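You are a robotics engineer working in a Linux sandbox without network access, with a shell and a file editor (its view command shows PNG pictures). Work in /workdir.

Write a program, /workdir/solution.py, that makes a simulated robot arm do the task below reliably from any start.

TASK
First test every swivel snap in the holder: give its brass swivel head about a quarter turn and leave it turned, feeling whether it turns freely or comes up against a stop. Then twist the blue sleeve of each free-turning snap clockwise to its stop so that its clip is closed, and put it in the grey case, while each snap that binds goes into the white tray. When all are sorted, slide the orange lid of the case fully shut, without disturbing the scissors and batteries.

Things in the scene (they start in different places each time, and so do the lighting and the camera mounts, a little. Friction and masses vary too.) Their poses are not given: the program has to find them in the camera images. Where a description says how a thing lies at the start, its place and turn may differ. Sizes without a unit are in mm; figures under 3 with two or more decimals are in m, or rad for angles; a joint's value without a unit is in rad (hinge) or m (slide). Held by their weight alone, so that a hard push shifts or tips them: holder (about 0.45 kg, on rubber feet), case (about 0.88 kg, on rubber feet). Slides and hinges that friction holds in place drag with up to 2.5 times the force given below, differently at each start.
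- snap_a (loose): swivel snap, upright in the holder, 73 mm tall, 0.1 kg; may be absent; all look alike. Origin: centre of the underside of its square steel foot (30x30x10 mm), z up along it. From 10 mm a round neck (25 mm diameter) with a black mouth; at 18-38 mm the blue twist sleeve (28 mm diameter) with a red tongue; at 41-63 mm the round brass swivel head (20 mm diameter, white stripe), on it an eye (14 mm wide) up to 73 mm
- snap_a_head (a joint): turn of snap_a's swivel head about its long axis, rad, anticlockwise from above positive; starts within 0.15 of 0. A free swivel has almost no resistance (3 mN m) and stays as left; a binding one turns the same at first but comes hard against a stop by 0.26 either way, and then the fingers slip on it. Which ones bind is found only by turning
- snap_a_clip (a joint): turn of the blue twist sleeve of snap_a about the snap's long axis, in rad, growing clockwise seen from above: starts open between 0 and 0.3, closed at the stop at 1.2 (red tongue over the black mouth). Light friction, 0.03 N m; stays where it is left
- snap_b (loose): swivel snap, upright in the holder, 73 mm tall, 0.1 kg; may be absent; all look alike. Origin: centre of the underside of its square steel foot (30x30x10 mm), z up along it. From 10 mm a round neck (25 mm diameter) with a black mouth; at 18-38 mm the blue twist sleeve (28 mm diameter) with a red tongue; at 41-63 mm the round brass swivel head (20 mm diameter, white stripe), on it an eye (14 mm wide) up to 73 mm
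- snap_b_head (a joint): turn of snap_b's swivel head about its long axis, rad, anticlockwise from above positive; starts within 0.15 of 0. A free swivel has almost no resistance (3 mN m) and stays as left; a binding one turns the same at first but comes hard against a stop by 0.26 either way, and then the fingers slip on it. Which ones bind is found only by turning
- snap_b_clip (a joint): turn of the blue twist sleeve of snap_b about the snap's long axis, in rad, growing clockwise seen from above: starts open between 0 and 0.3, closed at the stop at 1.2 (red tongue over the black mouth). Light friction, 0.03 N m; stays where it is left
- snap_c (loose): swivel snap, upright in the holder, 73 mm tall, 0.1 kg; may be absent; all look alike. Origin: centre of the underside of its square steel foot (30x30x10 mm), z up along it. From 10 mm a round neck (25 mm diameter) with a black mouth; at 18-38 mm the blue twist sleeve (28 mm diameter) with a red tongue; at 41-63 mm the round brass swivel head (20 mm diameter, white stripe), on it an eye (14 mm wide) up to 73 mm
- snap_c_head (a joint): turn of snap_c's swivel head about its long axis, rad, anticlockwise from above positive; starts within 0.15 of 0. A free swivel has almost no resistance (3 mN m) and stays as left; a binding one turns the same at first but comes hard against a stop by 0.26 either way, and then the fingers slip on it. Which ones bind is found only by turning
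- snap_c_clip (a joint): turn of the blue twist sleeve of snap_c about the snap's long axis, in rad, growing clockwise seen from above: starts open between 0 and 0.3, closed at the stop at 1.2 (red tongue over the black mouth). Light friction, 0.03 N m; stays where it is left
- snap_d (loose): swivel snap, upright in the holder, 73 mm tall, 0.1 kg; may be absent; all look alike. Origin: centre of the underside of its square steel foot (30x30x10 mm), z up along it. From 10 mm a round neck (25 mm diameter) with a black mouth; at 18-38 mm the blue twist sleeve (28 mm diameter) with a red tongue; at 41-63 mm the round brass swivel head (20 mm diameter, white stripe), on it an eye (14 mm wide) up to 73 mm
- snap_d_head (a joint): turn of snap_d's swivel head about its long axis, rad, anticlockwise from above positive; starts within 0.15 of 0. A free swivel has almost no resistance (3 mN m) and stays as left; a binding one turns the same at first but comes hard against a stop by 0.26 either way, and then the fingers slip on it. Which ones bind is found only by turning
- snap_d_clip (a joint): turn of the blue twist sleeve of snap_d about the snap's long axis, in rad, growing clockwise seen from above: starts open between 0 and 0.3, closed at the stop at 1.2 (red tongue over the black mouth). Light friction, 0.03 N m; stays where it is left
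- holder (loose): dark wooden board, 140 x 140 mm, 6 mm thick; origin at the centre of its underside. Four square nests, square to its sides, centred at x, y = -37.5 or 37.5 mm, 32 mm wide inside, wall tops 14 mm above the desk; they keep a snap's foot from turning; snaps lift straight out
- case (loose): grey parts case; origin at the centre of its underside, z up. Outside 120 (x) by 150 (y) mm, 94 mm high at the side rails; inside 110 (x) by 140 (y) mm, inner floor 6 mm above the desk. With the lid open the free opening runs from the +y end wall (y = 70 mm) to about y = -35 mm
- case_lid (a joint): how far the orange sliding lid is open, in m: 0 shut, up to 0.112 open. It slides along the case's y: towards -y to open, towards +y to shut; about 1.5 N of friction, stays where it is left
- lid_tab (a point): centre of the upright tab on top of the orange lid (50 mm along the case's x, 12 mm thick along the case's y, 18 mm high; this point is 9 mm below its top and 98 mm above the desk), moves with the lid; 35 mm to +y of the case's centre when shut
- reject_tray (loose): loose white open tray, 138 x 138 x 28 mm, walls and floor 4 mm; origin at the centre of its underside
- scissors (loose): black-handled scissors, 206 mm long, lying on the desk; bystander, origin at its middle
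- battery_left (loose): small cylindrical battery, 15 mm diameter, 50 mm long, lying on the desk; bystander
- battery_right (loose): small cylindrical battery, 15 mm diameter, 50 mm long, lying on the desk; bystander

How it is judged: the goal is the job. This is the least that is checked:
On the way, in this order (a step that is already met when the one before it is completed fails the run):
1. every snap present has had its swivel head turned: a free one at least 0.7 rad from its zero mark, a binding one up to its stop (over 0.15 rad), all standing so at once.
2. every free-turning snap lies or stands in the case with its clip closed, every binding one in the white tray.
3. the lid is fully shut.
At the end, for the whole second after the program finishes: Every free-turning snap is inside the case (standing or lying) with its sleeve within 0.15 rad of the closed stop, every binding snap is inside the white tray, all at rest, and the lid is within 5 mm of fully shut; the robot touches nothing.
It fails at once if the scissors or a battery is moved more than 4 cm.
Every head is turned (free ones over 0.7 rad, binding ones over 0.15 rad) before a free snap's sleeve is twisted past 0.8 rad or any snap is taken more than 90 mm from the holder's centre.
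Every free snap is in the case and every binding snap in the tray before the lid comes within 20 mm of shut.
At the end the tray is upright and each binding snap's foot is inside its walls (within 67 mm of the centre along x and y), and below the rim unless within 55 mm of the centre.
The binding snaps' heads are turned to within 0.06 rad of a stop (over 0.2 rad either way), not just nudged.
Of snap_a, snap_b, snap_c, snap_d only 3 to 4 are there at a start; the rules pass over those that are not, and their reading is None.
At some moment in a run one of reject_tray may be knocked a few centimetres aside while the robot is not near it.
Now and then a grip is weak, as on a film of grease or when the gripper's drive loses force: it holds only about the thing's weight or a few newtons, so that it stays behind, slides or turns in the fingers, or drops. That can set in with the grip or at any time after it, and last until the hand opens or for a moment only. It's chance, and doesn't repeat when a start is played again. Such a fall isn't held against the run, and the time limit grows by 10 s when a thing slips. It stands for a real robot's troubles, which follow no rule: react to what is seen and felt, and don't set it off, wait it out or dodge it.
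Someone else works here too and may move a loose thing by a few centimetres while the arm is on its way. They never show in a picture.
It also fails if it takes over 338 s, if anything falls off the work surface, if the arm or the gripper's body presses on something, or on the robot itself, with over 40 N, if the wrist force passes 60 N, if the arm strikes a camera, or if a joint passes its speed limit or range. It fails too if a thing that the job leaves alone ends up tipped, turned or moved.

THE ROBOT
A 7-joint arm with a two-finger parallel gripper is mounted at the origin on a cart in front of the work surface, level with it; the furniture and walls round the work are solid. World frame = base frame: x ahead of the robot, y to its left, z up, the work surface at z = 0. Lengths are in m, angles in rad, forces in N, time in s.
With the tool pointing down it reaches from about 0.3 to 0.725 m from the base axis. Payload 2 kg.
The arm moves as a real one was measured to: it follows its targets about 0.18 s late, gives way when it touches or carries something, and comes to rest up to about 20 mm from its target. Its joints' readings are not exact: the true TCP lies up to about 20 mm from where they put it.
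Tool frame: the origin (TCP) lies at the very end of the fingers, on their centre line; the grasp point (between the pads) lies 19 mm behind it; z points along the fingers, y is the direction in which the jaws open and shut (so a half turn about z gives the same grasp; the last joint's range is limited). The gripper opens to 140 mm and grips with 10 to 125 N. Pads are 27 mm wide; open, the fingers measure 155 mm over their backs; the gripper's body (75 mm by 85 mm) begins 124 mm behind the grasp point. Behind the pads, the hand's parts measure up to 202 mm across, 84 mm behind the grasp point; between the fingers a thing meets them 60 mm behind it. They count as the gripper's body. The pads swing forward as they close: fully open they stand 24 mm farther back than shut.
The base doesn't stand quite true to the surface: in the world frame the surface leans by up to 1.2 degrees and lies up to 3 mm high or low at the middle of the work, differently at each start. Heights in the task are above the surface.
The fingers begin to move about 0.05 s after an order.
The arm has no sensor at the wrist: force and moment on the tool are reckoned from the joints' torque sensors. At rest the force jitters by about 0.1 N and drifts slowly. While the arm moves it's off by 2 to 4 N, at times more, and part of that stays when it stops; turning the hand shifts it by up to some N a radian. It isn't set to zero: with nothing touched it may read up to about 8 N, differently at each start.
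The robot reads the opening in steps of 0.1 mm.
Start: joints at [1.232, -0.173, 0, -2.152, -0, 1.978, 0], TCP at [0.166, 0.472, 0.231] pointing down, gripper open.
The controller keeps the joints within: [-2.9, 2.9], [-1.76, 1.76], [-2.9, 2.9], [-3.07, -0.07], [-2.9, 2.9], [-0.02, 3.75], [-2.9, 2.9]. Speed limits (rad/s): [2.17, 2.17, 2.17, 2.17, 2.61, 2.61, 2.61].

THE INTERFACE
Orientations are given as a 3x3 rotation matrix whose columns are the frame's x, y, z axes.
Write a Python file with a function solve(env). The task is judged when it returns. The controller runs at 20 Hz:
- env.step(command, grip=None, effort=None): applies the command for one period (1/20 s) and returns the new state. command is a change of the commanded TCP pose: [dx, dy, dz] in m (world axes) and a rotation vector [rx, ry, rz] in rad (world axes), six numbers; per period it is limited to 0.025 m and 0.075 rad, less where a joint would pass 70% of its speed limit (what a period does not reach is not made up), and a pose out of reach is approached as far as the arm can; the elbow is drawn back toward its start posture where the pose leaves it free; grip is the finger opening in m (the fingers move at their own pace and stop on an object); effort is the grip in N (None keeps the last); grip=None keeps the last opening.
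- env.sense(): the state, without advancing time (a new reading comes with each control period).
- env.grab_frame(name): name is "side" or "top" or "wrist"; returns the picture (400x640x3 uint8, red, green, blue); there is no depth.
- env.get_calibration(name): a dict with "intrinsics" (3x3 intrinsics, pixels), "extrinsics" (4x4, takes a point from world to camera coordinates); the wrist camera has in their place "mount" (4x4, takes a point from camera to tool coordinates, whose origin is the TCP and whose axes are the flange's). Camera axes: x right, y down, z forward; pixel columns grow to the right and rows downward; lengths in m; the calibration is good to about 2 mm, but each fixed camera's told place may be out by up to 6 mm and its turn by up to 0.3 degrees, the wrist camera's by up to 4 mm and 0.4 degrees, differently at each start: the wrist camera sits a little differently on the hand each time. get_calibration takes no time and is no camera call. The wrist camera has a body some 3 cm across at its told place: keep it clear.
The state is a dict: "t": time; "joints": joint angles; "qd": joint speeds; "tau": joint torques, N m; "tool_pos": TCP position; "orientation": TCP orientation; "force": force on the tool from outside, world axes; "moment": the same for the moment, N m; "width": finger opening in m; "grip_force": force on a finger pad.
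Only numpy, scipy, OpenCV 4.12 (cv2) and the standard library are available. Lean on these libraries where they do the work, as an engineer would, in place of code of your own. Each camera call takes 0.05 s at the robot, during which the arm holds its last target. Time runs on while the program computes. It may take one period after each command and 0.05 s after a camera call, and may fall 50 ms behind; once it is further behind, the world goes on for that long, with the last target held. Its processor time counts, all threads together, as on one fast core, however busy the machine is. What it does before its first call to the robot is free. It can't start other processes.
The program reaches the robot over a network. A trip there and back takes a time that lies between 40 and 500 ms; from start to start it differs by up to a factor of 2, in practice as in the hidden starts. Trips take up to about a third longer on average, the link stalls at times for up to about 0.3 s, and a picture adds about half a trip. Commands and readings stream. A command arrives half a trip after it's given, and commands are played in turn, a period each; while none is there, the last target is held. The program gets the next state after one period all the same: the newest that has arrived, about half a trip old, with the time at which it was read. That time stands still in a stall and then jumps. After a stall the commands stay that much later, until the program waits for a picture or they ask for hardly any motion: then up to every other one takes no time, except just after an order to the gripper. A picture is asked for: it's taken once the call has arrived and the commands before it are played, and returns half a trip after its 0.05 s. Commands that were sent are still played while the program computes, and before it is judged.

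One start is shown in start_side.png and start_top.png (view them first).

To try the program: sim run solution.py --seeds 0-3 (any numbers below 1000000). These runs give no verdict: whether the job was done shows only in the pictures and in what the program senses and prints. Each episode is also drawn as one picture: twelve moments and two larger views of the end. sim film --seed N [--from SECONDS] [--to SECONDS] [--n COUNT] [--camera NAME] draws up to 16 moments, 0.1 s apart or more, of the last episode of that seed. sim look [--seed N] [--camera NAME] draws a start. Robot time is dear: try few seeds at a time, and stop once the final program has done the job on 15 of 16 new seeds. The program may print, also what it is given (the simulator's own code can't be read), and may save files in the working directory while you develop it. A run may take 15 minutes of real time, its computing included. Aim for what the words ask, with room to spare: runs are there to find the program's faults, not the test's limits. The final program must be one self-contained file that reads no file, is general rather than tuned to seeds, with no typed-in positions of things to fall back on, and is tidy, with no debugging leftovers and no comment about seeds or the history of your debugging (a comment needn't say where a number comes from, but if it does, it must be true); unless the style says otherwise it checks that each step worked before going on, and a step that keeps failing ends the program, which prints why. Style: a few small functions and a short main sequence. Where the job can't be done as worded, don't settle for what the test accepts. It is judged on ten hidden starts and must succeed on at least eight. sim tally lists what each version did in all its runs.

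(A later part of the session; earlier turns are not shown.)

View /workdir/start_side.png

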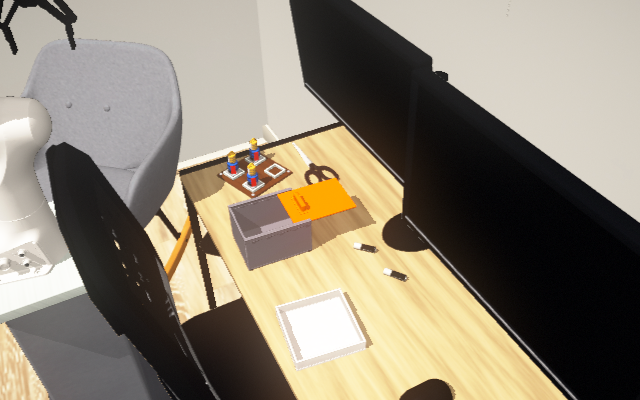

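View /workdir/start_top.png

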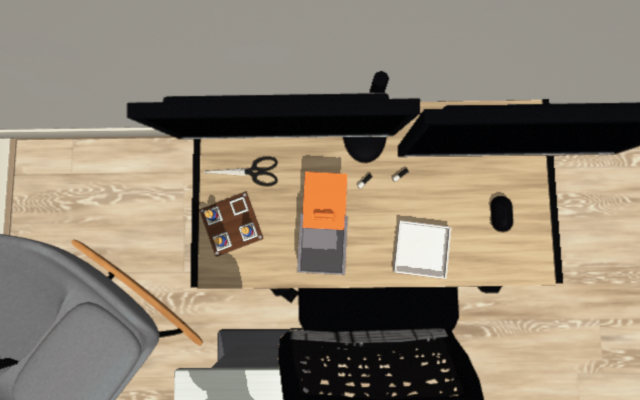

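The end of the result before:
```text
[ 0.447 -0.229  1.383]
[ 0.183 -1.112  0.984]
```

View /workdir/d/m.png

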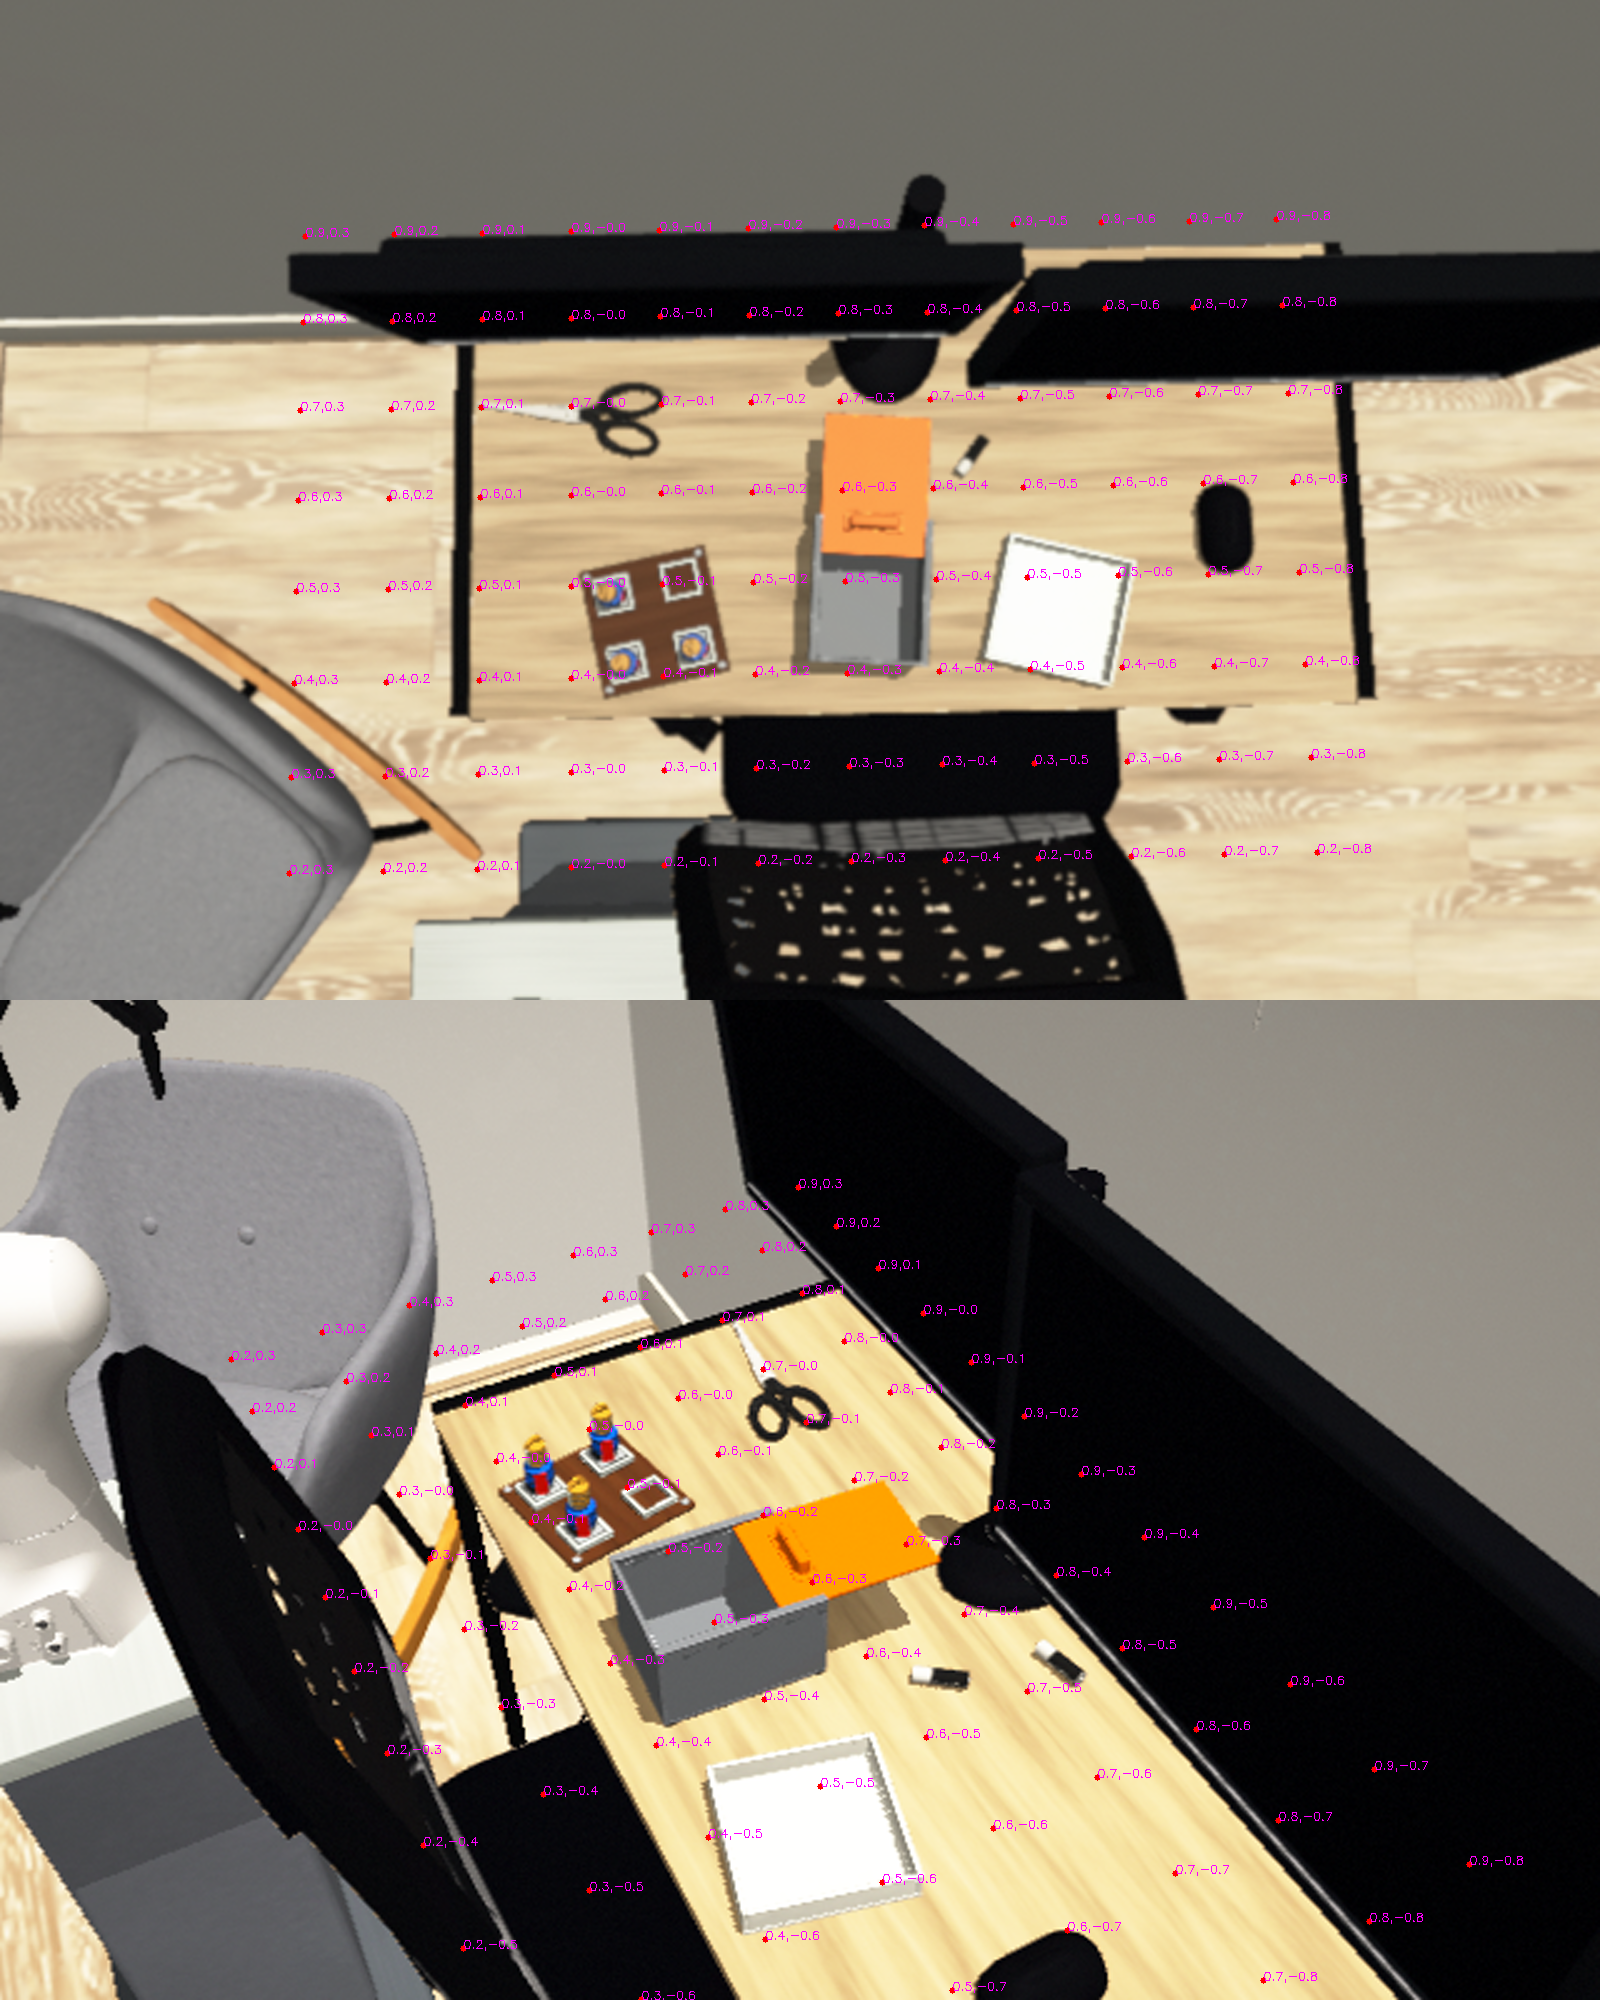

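```bash
cd /workdir; cat > p1.py <<'E'
import numpy as np, cv2, pickle, time, os
from scipy.spatial.transform import Rotation as Rot
def down(y): return Rot.from_euler('z',y).as_matrix()@np.diag([1.,-1,-1])
def solve(env):
    np.set_printoptions(precision=4,suppress=True,linewidth=150)
    s=env.sense(); L=[];P=[]
    c={'p':s['tool_pos'].copy(),'R':s['orientation'].copy()}
    cal={n:env.get_calibration(n) for n in ['side','top','wrist']}
    def step(d,**k):
        s=env.step(d,**k); L.append((dict(s),c['p'].copy(),c['R'].copy())); return s
    def wait(n,**k):
        for i in range(n): s=step(np.zeros(6),**k)
        return s
    def go(p,y,v=.2):
        dp=np.array(p)-c['p']; dr=Rot.from_matrix(down(y)@c['R'].T).as_rotvec()
        n=int(max(np.linalg.norm(dp)/v,np.linalg.norm(dr)/.8,.3)*20*1.5)
        u=np.diff((1-np.cos(np.linspace(0,np.pi,n+1)))/2)
        for a in u:
            c['p']=c['p']+a*dp;c['R']=Rot.from_rotvec(a*dr).as_matrix()@c['R']
            step(np.r_[a*dp,a*dr])
        s=wait(20)
        print('t %.1f'%s['t'],np.array(p),y,'err',(s['tool_pos']-c['p'])*1e3,Rot.from_matrix(s['orientation']@c['R'].T).as_rotvec(),'F',s['force'],s['moment'])
    def pic(n='wrist'):
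        im=env.grab_frame(n); s=wait(1); P.append((n,im,dict(s)))
    pic('top');pic('side')
    go([.45,.1,.23],.3); 
    go([.45,-.07,.2],0);pic()
    go([.45,-.07,.12],0);pic()
    for w in [.1,.06,.04,.02,0]:
        wait(20,grip=w);pic()
    wait(20,grip=.05)
    for y in [.8,1.6,.8,0,-.8,-1.6,0]:
        go([.45,-.07,.12],y);pic()
    for i in range(6):
        go([.45+.002*(i+1),-.07,.12],0);pic()
    for i in range(6):
        go([.462-.002*(i+1),-.07,.12],0);pic()
    go([.45,-.07,.2],0);wait(1,grip=.14)
    go([.48,-.3,.2],0);pic();pic('side')
    go([.48,-.3,.2],-1.57);pic()
    go([.46,-.5,.2],-.8);pic();pic('side')
    pickle.dump((cal,L,P),open('/workdir/d/e%d.pkl'%os.getpid(),'wb'))
E
sim run p1.py --seeds 0; ls d pics
```

```text
seed 0: ran (74.23 s)
  peaks (forces smoothed over 0.04 s; joint_speed as a share of its limit): {'wrist_N': 1.8, 'joint_speed': 0.42}; upsets: ['reject_tray knocked at 45.2 s']
  printed:
    t 5.1 [0.45 0.1  0.23] 0.3 err [-8.6903 -2.487  -2.4932] [-0.012   0.0025 -0.0128] F [ 4.9516  0.0786 -5.83  ] [-0.2739 -0.8169 -0.2389]
    t 7.3 [ 0.45 -0.07  0.2 ] 0 err [-4.6681  1.9576  2.1573] [-0.0041  0.0088 -0.0148] F [ 5.9667 -0.1719 -5.0521] [-0.3067 -0.8852 -0.2889]
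    t 9.2 [ 0.45 -0.07  0.12] 0 err [-4.6219 -0.0272 -2.9268] [-0.0123  0.0152 -0.0118] F [ 5.632  -2.3005 -4.0658] [-0.5821 -0.8688 -0.2933]
    t 19.7 [ 0.45 -0.07  0.12] 0.8 err [-4.5537 -0.62   -2.275 ] [-0.0071  0.0135 -0.0144] F [ 4.8811  1.133  -4.9924] [-0.0815 -0.9539 -0.2522]
    t 22.4 [ 0.45 -0.07  0.12] 1.6 err [-4.4984  0.0543 -2.3866] [-0.0035  0.0132 -0.0152] F [ 0.0853  4.2627 -5.1511] [ 0.5854 -0.3151 -0.2193]
    t 25.4 [ 0.45 -0.07  0.12] 0.8 err [-4.4454  0.0065 -2.1639] [-0.0006  0.0125  0.0247] F [ 2.2571  2.4003 -4.2633] [ 0.1474 -0.4861 -0.1765]
    t 28.3 [ 0.45 -0.07  0.12] 0 err [-4.497  -0.0555 -2.2536] [-0.004   0.0133  0.0242] F [ 4.9261 -1.3788 -4.4836] [-0.4827 -0.7383 -0.2545]
    t 31.2 [ 0.45 -0.07  0.12] -0.8 err [-4.5521 -0.0838 -2.3509] [-0.0078  0.0141  0.0238] F [ 6.514  -6.3992 -3.5484] [-1.131  -0.9124 -0.4086]
    t 34.2 [ 0.45 -0.07  0.12] -1.6 err [-4.4903  0.3529 -2.3775] [-0.0091  0.0144  0.0236] F [ 1.1941 -8.1888 -4.7718] [-1.2558  0.0131 -0.3215]
    t 38.6 [ 0.45 -0.07  0.12] 0 err [-3.6937  5.4049 -2.2963] [ 0.0111  0.0112 -0.0217] F [ 6.0659 -4.2385 -3.9817] [-0.9737 -0.9164 -0.3472]
    t 40.4 [ 0.452 -0.07   0.12 ] 0 err [-5.2985  6.1753 -2.1959] [ 0.0092  0.0106 -0.0185] F [ 6.181  -2.9187 -3.5791] [-0.7236 -0.9313 -0.3422]
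    t 42.2 [ 0.454 -0.07   0.12 ] 0 err [-6.785   5.7867 -2.0231] [ 0.0066  0.0093 -0.018 ] F [ 6.5342 -2.0518 -4.063 ] [-0.5856 -0.9901 -0.3475]
    t 43.9 [ 0.456 -0.07   0.12 ] 0 err [-8.2423  5.6339 -1.8726] [ 0.0051  0.0079 -0.0175] F [ 6.258  -1.9318 -3.9134] [-0.5495 -0.9433 -0.3296]
    t 45.8 [ 0.458 -0.07   0.12 ] 0 err [-9.1464  5.5163 -1.0858] [ 0.0039  0.0058 -0.017 ] F [ 6.2446 -2.8733 -4.9531] [-0.767  -0.9257 -0.3401]
    t 47.6 [ 0.46 -0.07  0.12] 0 err [-9.4143  5.3799 -0.645 ] [ 0.0032  0.0046 -0.0165] F [ 6.5715 -2.4318 -4.5368] [-0.6785 -0.9804 -0.3545]
    t 49.3 [ 0.462 -0.07   0.12 ] 0 err [-9.3346  5.2385 -0.6967] [ 0.0028  0.0045 -0.016 ] F [ 6.7742 -1.9574 -3.9162] [-0.5493 -1.0356 -0.364 ]
    t 51.1 [ 0.46 -0.07  0.12] 0 err [-7.3684  4.9701 -0.6921] [ 0.0028  0.0045 -0.0166] F [ 6.9703 -1.8599 -4.1633] [-0.5493 -1.0583 -0.3583]
    t 52.9 [ 0.458 -0.07   0.12 ] 0 err [-5.4027  4.6989 -0.6853] [ 0.0027  0.0044 -0.0171] F [ 6.8817 -2.1708 -5.0166] [-0.6467 -1.0263 -0.3614]
    t 54.7 [ 0.456 -0.07   0.12 ] 0 err [-3.4477  4.4164 -0.6869] [ 0.0027  0.0045 -0.0171] F [ 6.8213 -2.328  -4.789 ] [-0.6587 -1.0205 -0.3662]
    t 56.5 [ 0.454 -0.07   0.12 ] 0 err [-1.4905  4.1114 -0.6862] [ 0.0027  0.0045 -0.0171] F [ 6.7634 -2.5772 -4.8182] [-0.6997 -1.0019 -0.3635]
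    t 58.2 [ 0.452 -0.07   0.12 ] 0 err [ 0.4742  3.8181 -0.6869] [ 0.0027  0.0044 -0.0171] F [ 6.9268 -2.3496 -4.6488] [-0.6562 -1.0378 -0.3624]
    t 60.0 [ 0.45 -0.07  0.12] 0 err [ 1.0077  3.7281 -1.8328] [ 0.003   0.0071 -0.0171] F [ 7.6803 -2.2447 -4.7949] [-0.6516 -1.1756 -0.3979]
    t 61.9 [ 0.45 -0.07  0.2 ] 0 err [ 1.8176  3.9468 -1.7909] [ 0.0021 -0.0128 -0.0163] F [ 6.9    -1.6461 -5.2937] [-0.5791 -0.9764 -0.3642]
    t 64.6 [ 0.48 -0.3   0.2 ] 0 err [-3.2054  2.0602 -3.5031] [-0.0149 -0.0057 -0.0139] F [ 5.8809 -2.4366 -3.6256] [-0.6004 -0.8182 -0.3169]
    t 69.2 [ 0.48 -0.3   0.2 ] -1.57 err [-3.242   2.4925 -3.3283] [-0.0122 -0.0058  0.0219] F [ 1.0356 -9.7918 -4.9691] [-1.5315  0.1504 -0.4542]
    t 72.1 [ 0.46 -0.5   0.2 ] -0.8 err [-3.0406  2.4288 -3.1977] [-0.0189  0.0043 -0.0164] F [ 5.3038 -7.5342 -5.087 ] [-1.3803 -0.5505 -0.4431]
seed 0 drawn, picture: /workdir/pics/film_3_0.png
1 run
d:
e1024.pkl
m.png
s0_864.pkl
s1_862.pkl
w.png

pics:
film_3_0.png
look_1.png
look_2.png
look_3.png
look_4.png
look_5.png
look_6.png
look_7.png
look_8.png
```

```bash
cd /workdir; python3 -c "
import cv2,numpy as np,pickle
cal,L,P=pickle.load(open('d/e1024.pkl','rb'))
print(len(P))
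idx=[2,3,5,6,8,9,10,14,28,29,30,31]
ims=[P[i][1][...,::-1] for i in idx]
cv2.imwrite('d/m.png',np.vstack([np.hstack(ims[i:i+3]) for i in range(0,12,3)]))
cv2.imwrite('d/w.png',cv2.resize(P[6][1][...,::-1],None,fx=3,fy=3,interpolation=cv2.INTER_CUBIC))
for p in P[3:9]: print(p[2]['width'],p[2]['grip_force'])
"
```

View /workdir/d/m.png

View /workdir/d/w.png

```text
33
0.140008 0.0
0.100048 0.0
0.05994 0.0
0.039959999999999996 0.0
0.019979999999999998 0.0
0.0 0.0
```

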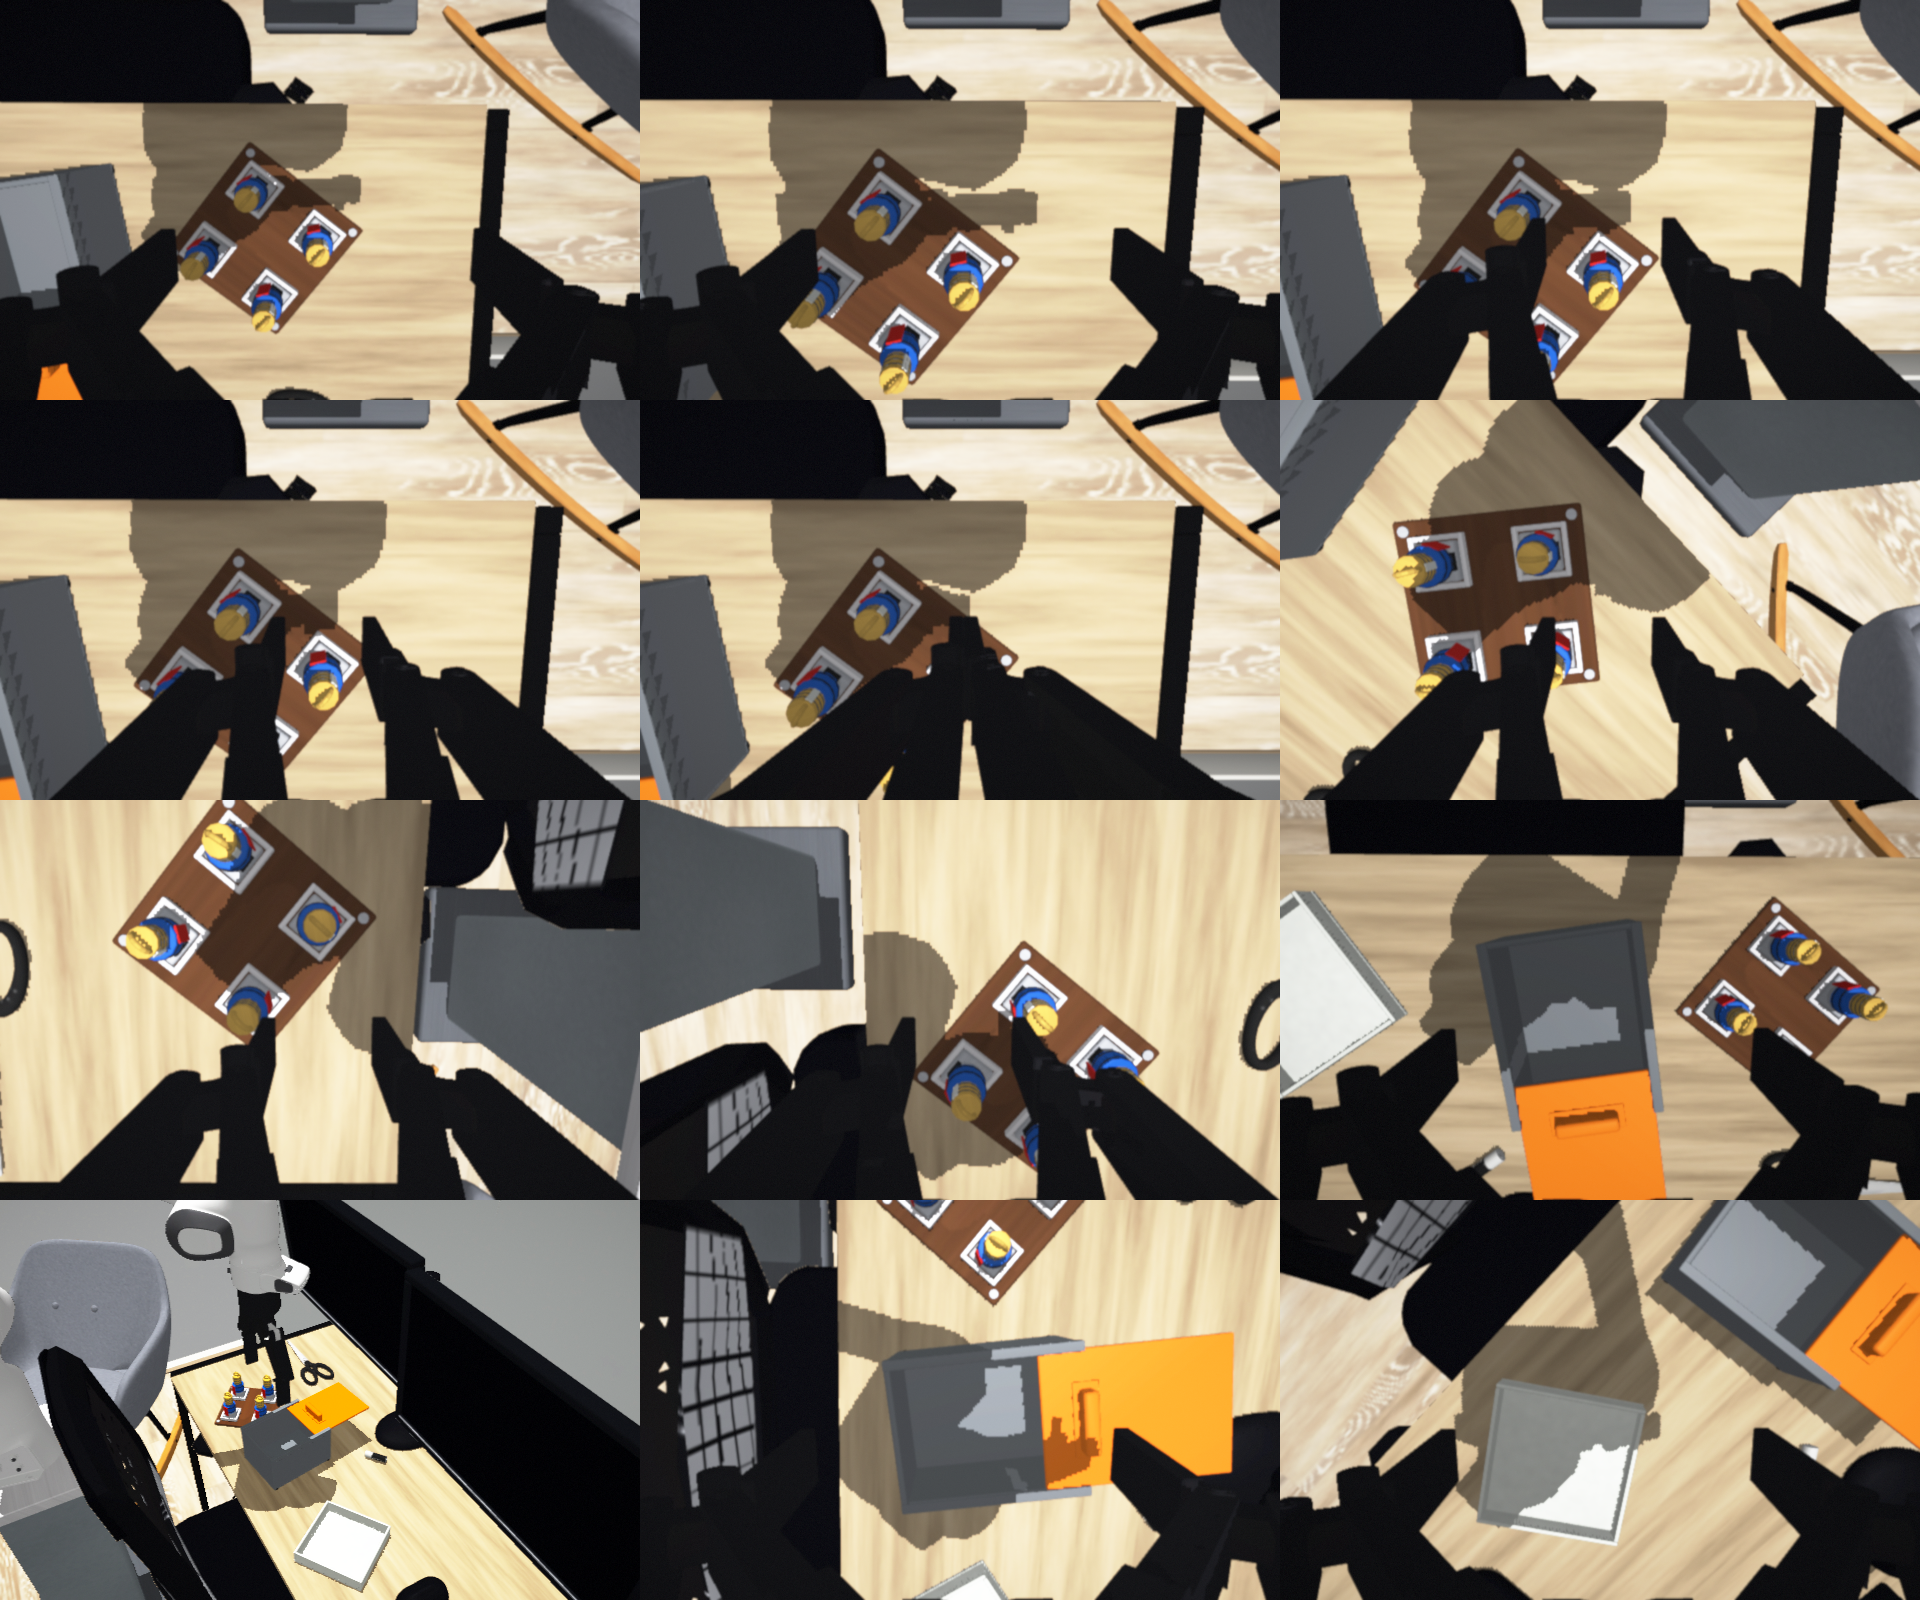

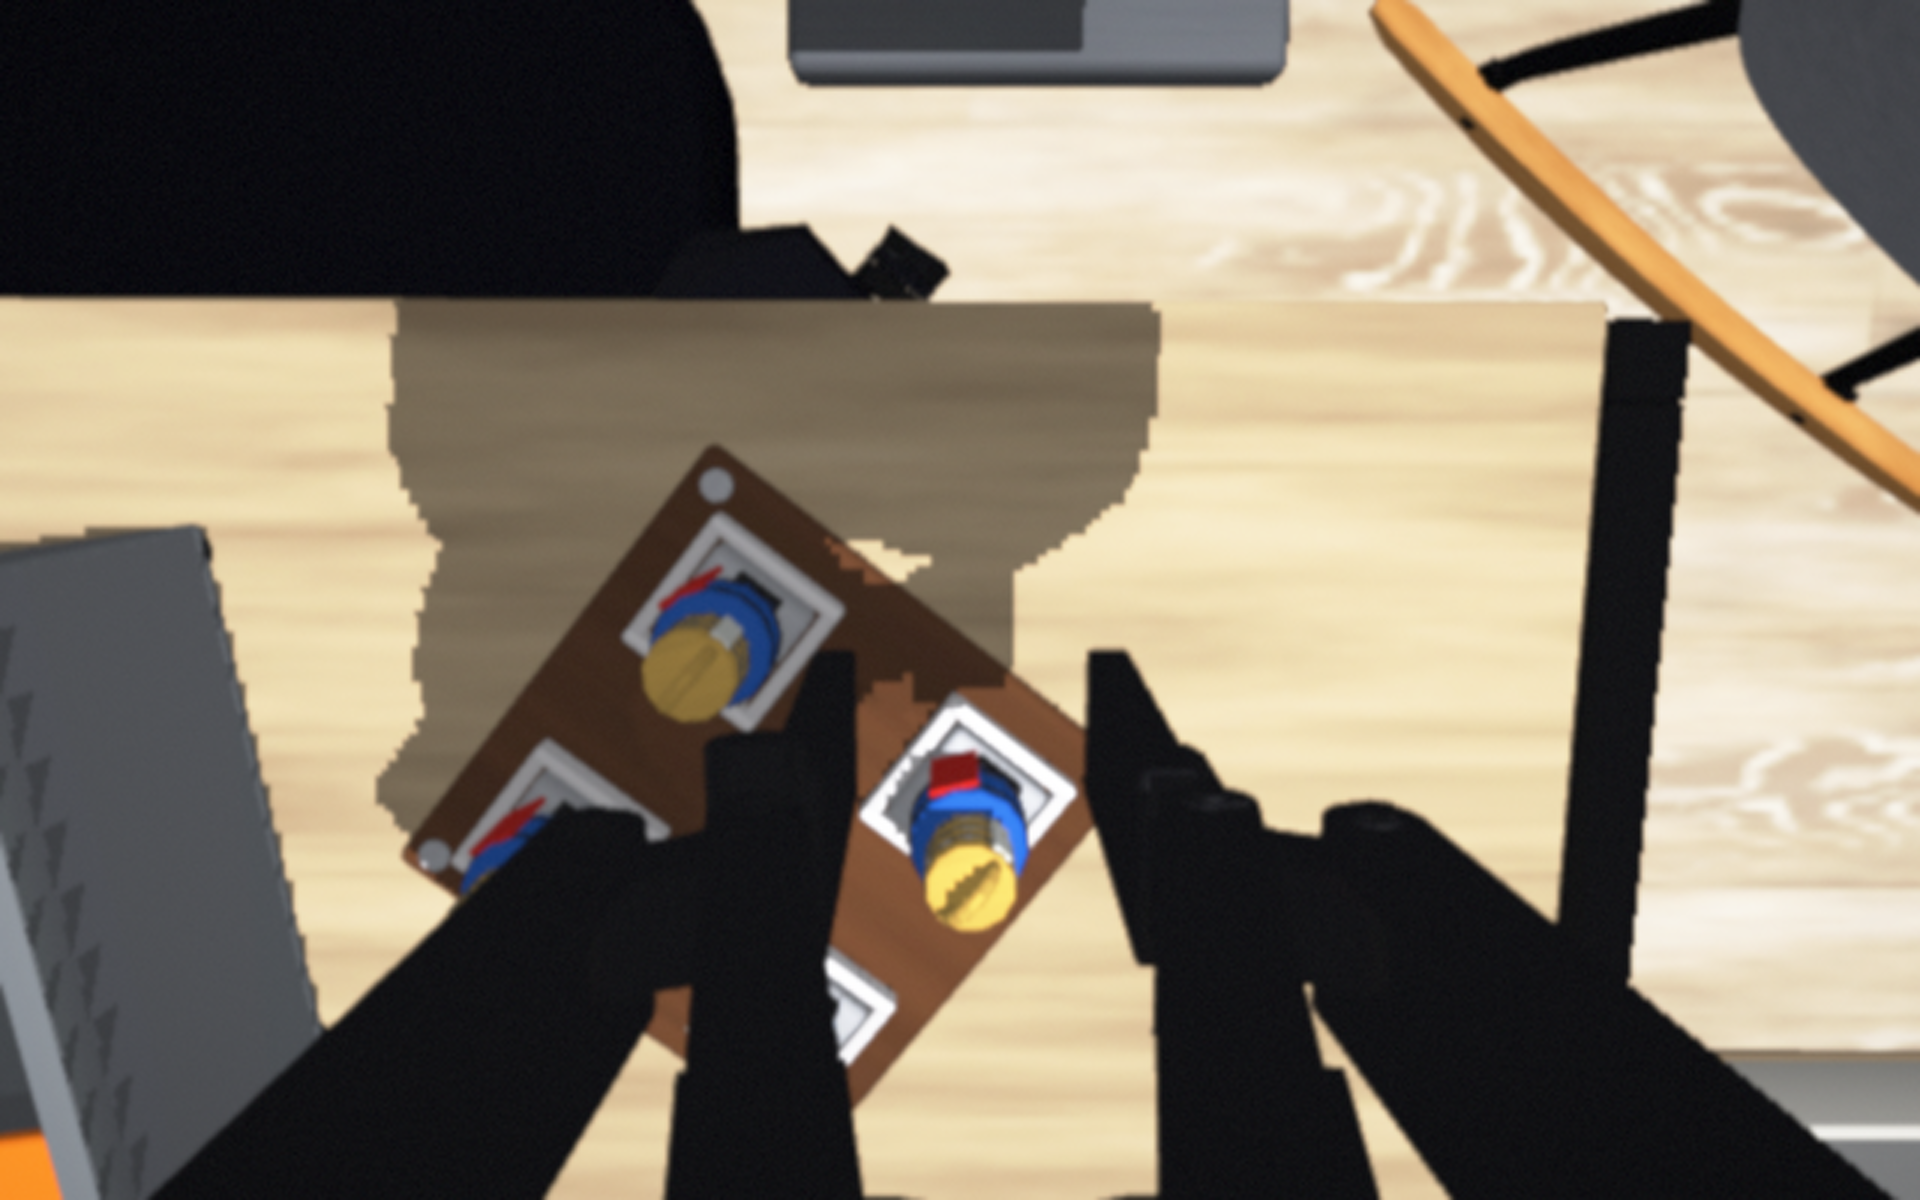

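```bash
cd /workdir; python3 -c "import matplotlib; print(matplotlib.__version__)"; cat > kin.py <<'E'
import numpy as np
from scipy.spatial.transform import Rotation as Rot
DH=[(0,.333,0),(0,0,-np.pi/2),(0,.316,np.pi/2),(.0825,0,np.pi/2),(-.0825,.384,-np.pi/2),(0,0,np.pi/2),(.088,0,np.pi/2)]
def fk(q,L=.107):
    T=np.eye(4);Z=[];O=[]
    for (a,d,al),t in zip(DH,q):
        ca,sa,c,s=np.cos(al),np.sin(al),np.cos(t),np.sin(t)
        T=T@np.array([[c,-s,0,a],[s*ca,c*ca,-sa,-sa*d],[s*sa,c*sa,ca,ca*d],[0,0,0,1]])
        Z.append(T[:3,2]);O.append(T[:3,3])
    p=T[:3,3]+L*T[:3,2]
    Z=np.array(Z);O=np.array(O)
    return p,T[:3,:3],np.vstack([np.cross(Z,p-O).T,Z.T])
def plot(series,fn,W=1800,H=220,x=None):
    import cv2
    out=[]
    for name,Y in series:
        Y=np.array(Y,float);Y=Y.reshape(len(Y),-1);im=np.full((H,W,3),255,np.uint8);lo,hi=np.nanmin(Y),np.nanmax(Y)+1e-9
        X=np.arange(len(Y))*.05 if x is None else np.array(x)
        px=lambda v:(v-X[0])/(X[-1]-X[0])*(W-1); py=lambda v:(H-10)-(v-lo)/(hi-lo)*(H-25)
        cv2.line(im,(0,int(py(0))),(W,int(py(0))),(180,180,180))
        st=5 if X[-1]-X[0]>40 else 1
        for t in np.arange(np.ceil(X[0]/st)*st,X[-1],st): cv2.line(im,(int(px(t)),0),(int(px(t)),H),(230,230,230));cv2.putText(im,'%d'%t,(int(px(t)),H-2),0,.35,(0,0,0))
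        for k in range(Y.shape[1]): cv2.polylines(im,[np.c_[px(X),py(Y[:,k])].astype(np.int32)],False,[(0,0,255),(0,160,0),(255,0,0),(0,0,0),(200,0,200),(0,180,200),(200,200,0)][k])
        cv2.putText(im,'%s [%.4f %.4f]'%(name,lo,hi),(5,12),0,.5,(0,0,0));im[-1]=0;out.append(im)
    cv2.imwrite(fn,np.vstack(out))
E
cat > a.py <<'E'
from kin import *
import pickle
np.set_printoptions(precision=4,suppress=True,linewidth=150)
cal,L,P=pickle.load(open('d/e1024.pkl','rb'))
for i in [0,300,1300]:
    s=L[i][0];p,R,J=fk(s['joints'],0);print(R.T@(s['tool_pos']-p),Rot.from_matrix(R.T@s['orientation']).as_rotvec(),s['joints'])
Lz=(R.T@(s['tool_pos']-p))[2]
q0=np.array([1.232, -0.173, 0, -2.152, -0, 1.978, 0])
q=L[0][0]['joints'].copy();Q=[]
for s,pc,Rc in L:
    for it in range(3):
        p,R,J=fk(q,Lz);e=np.r_[pc-p,Rot.from_matrix(Rc@R.T).as_rotvec()];Ji=np.linalg.pinv(J)
        q=q+Ji@e+(np.eye(7)-Ji@J)@(q0-q)*.03
    Q.append(q)
Q=np.array(Q);M=np.array([l[0]['joints'] for l in L])
E=np.clip(Q[:-5]-M[5:],-.04,.04)
plot([('q%d'%(i+1),np.c_[E[:,i],np.clip(np.gradient(M[5:,i])*20,-.02,.02)]) for i in range(7)]+[('q3,5',np.c_[M[5:,2],Q[:-5,2],M[5:,4],Q[:-5,4]])],'d/m.png')
print([round(l[0]['t'],3) for l in L[:40]])
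E
python3 a.py
```

View /workdir/d/m.png

```text
[-0.     -0.      0.3509] [ 0. -0. -0.] [ 1.232  -0.1694 -0.     -2.1525  0.      1.9783 -0.    ]
[ 0.     -0.      0.3509] [ 0.  0. -0.] [-0.1175 -0.1848 -0.0294 -2.4693 -0.0246  2.2723 -0.1188]
Traceback (most recent call last):
  File "<string>", line 1, in <module>
    import matplotlib; print(matplotlib.__version__)
    ^^^^^^^^^^^^^^^^^
ModuleNotFoundError: No module named 'matplotlib'
Traceback (most recent call last):
  File "/workdir/a.py", line 6, in <module>
    s=L[i][0];p,R,J=fk(s['joints'],0);print(R.T@(s['tool_pos']-p),Rot.from_matrix(R.T@s['orientation']).as_rotvec(),s['joints'])
      ~^^^
IndexError: list index out of range
```

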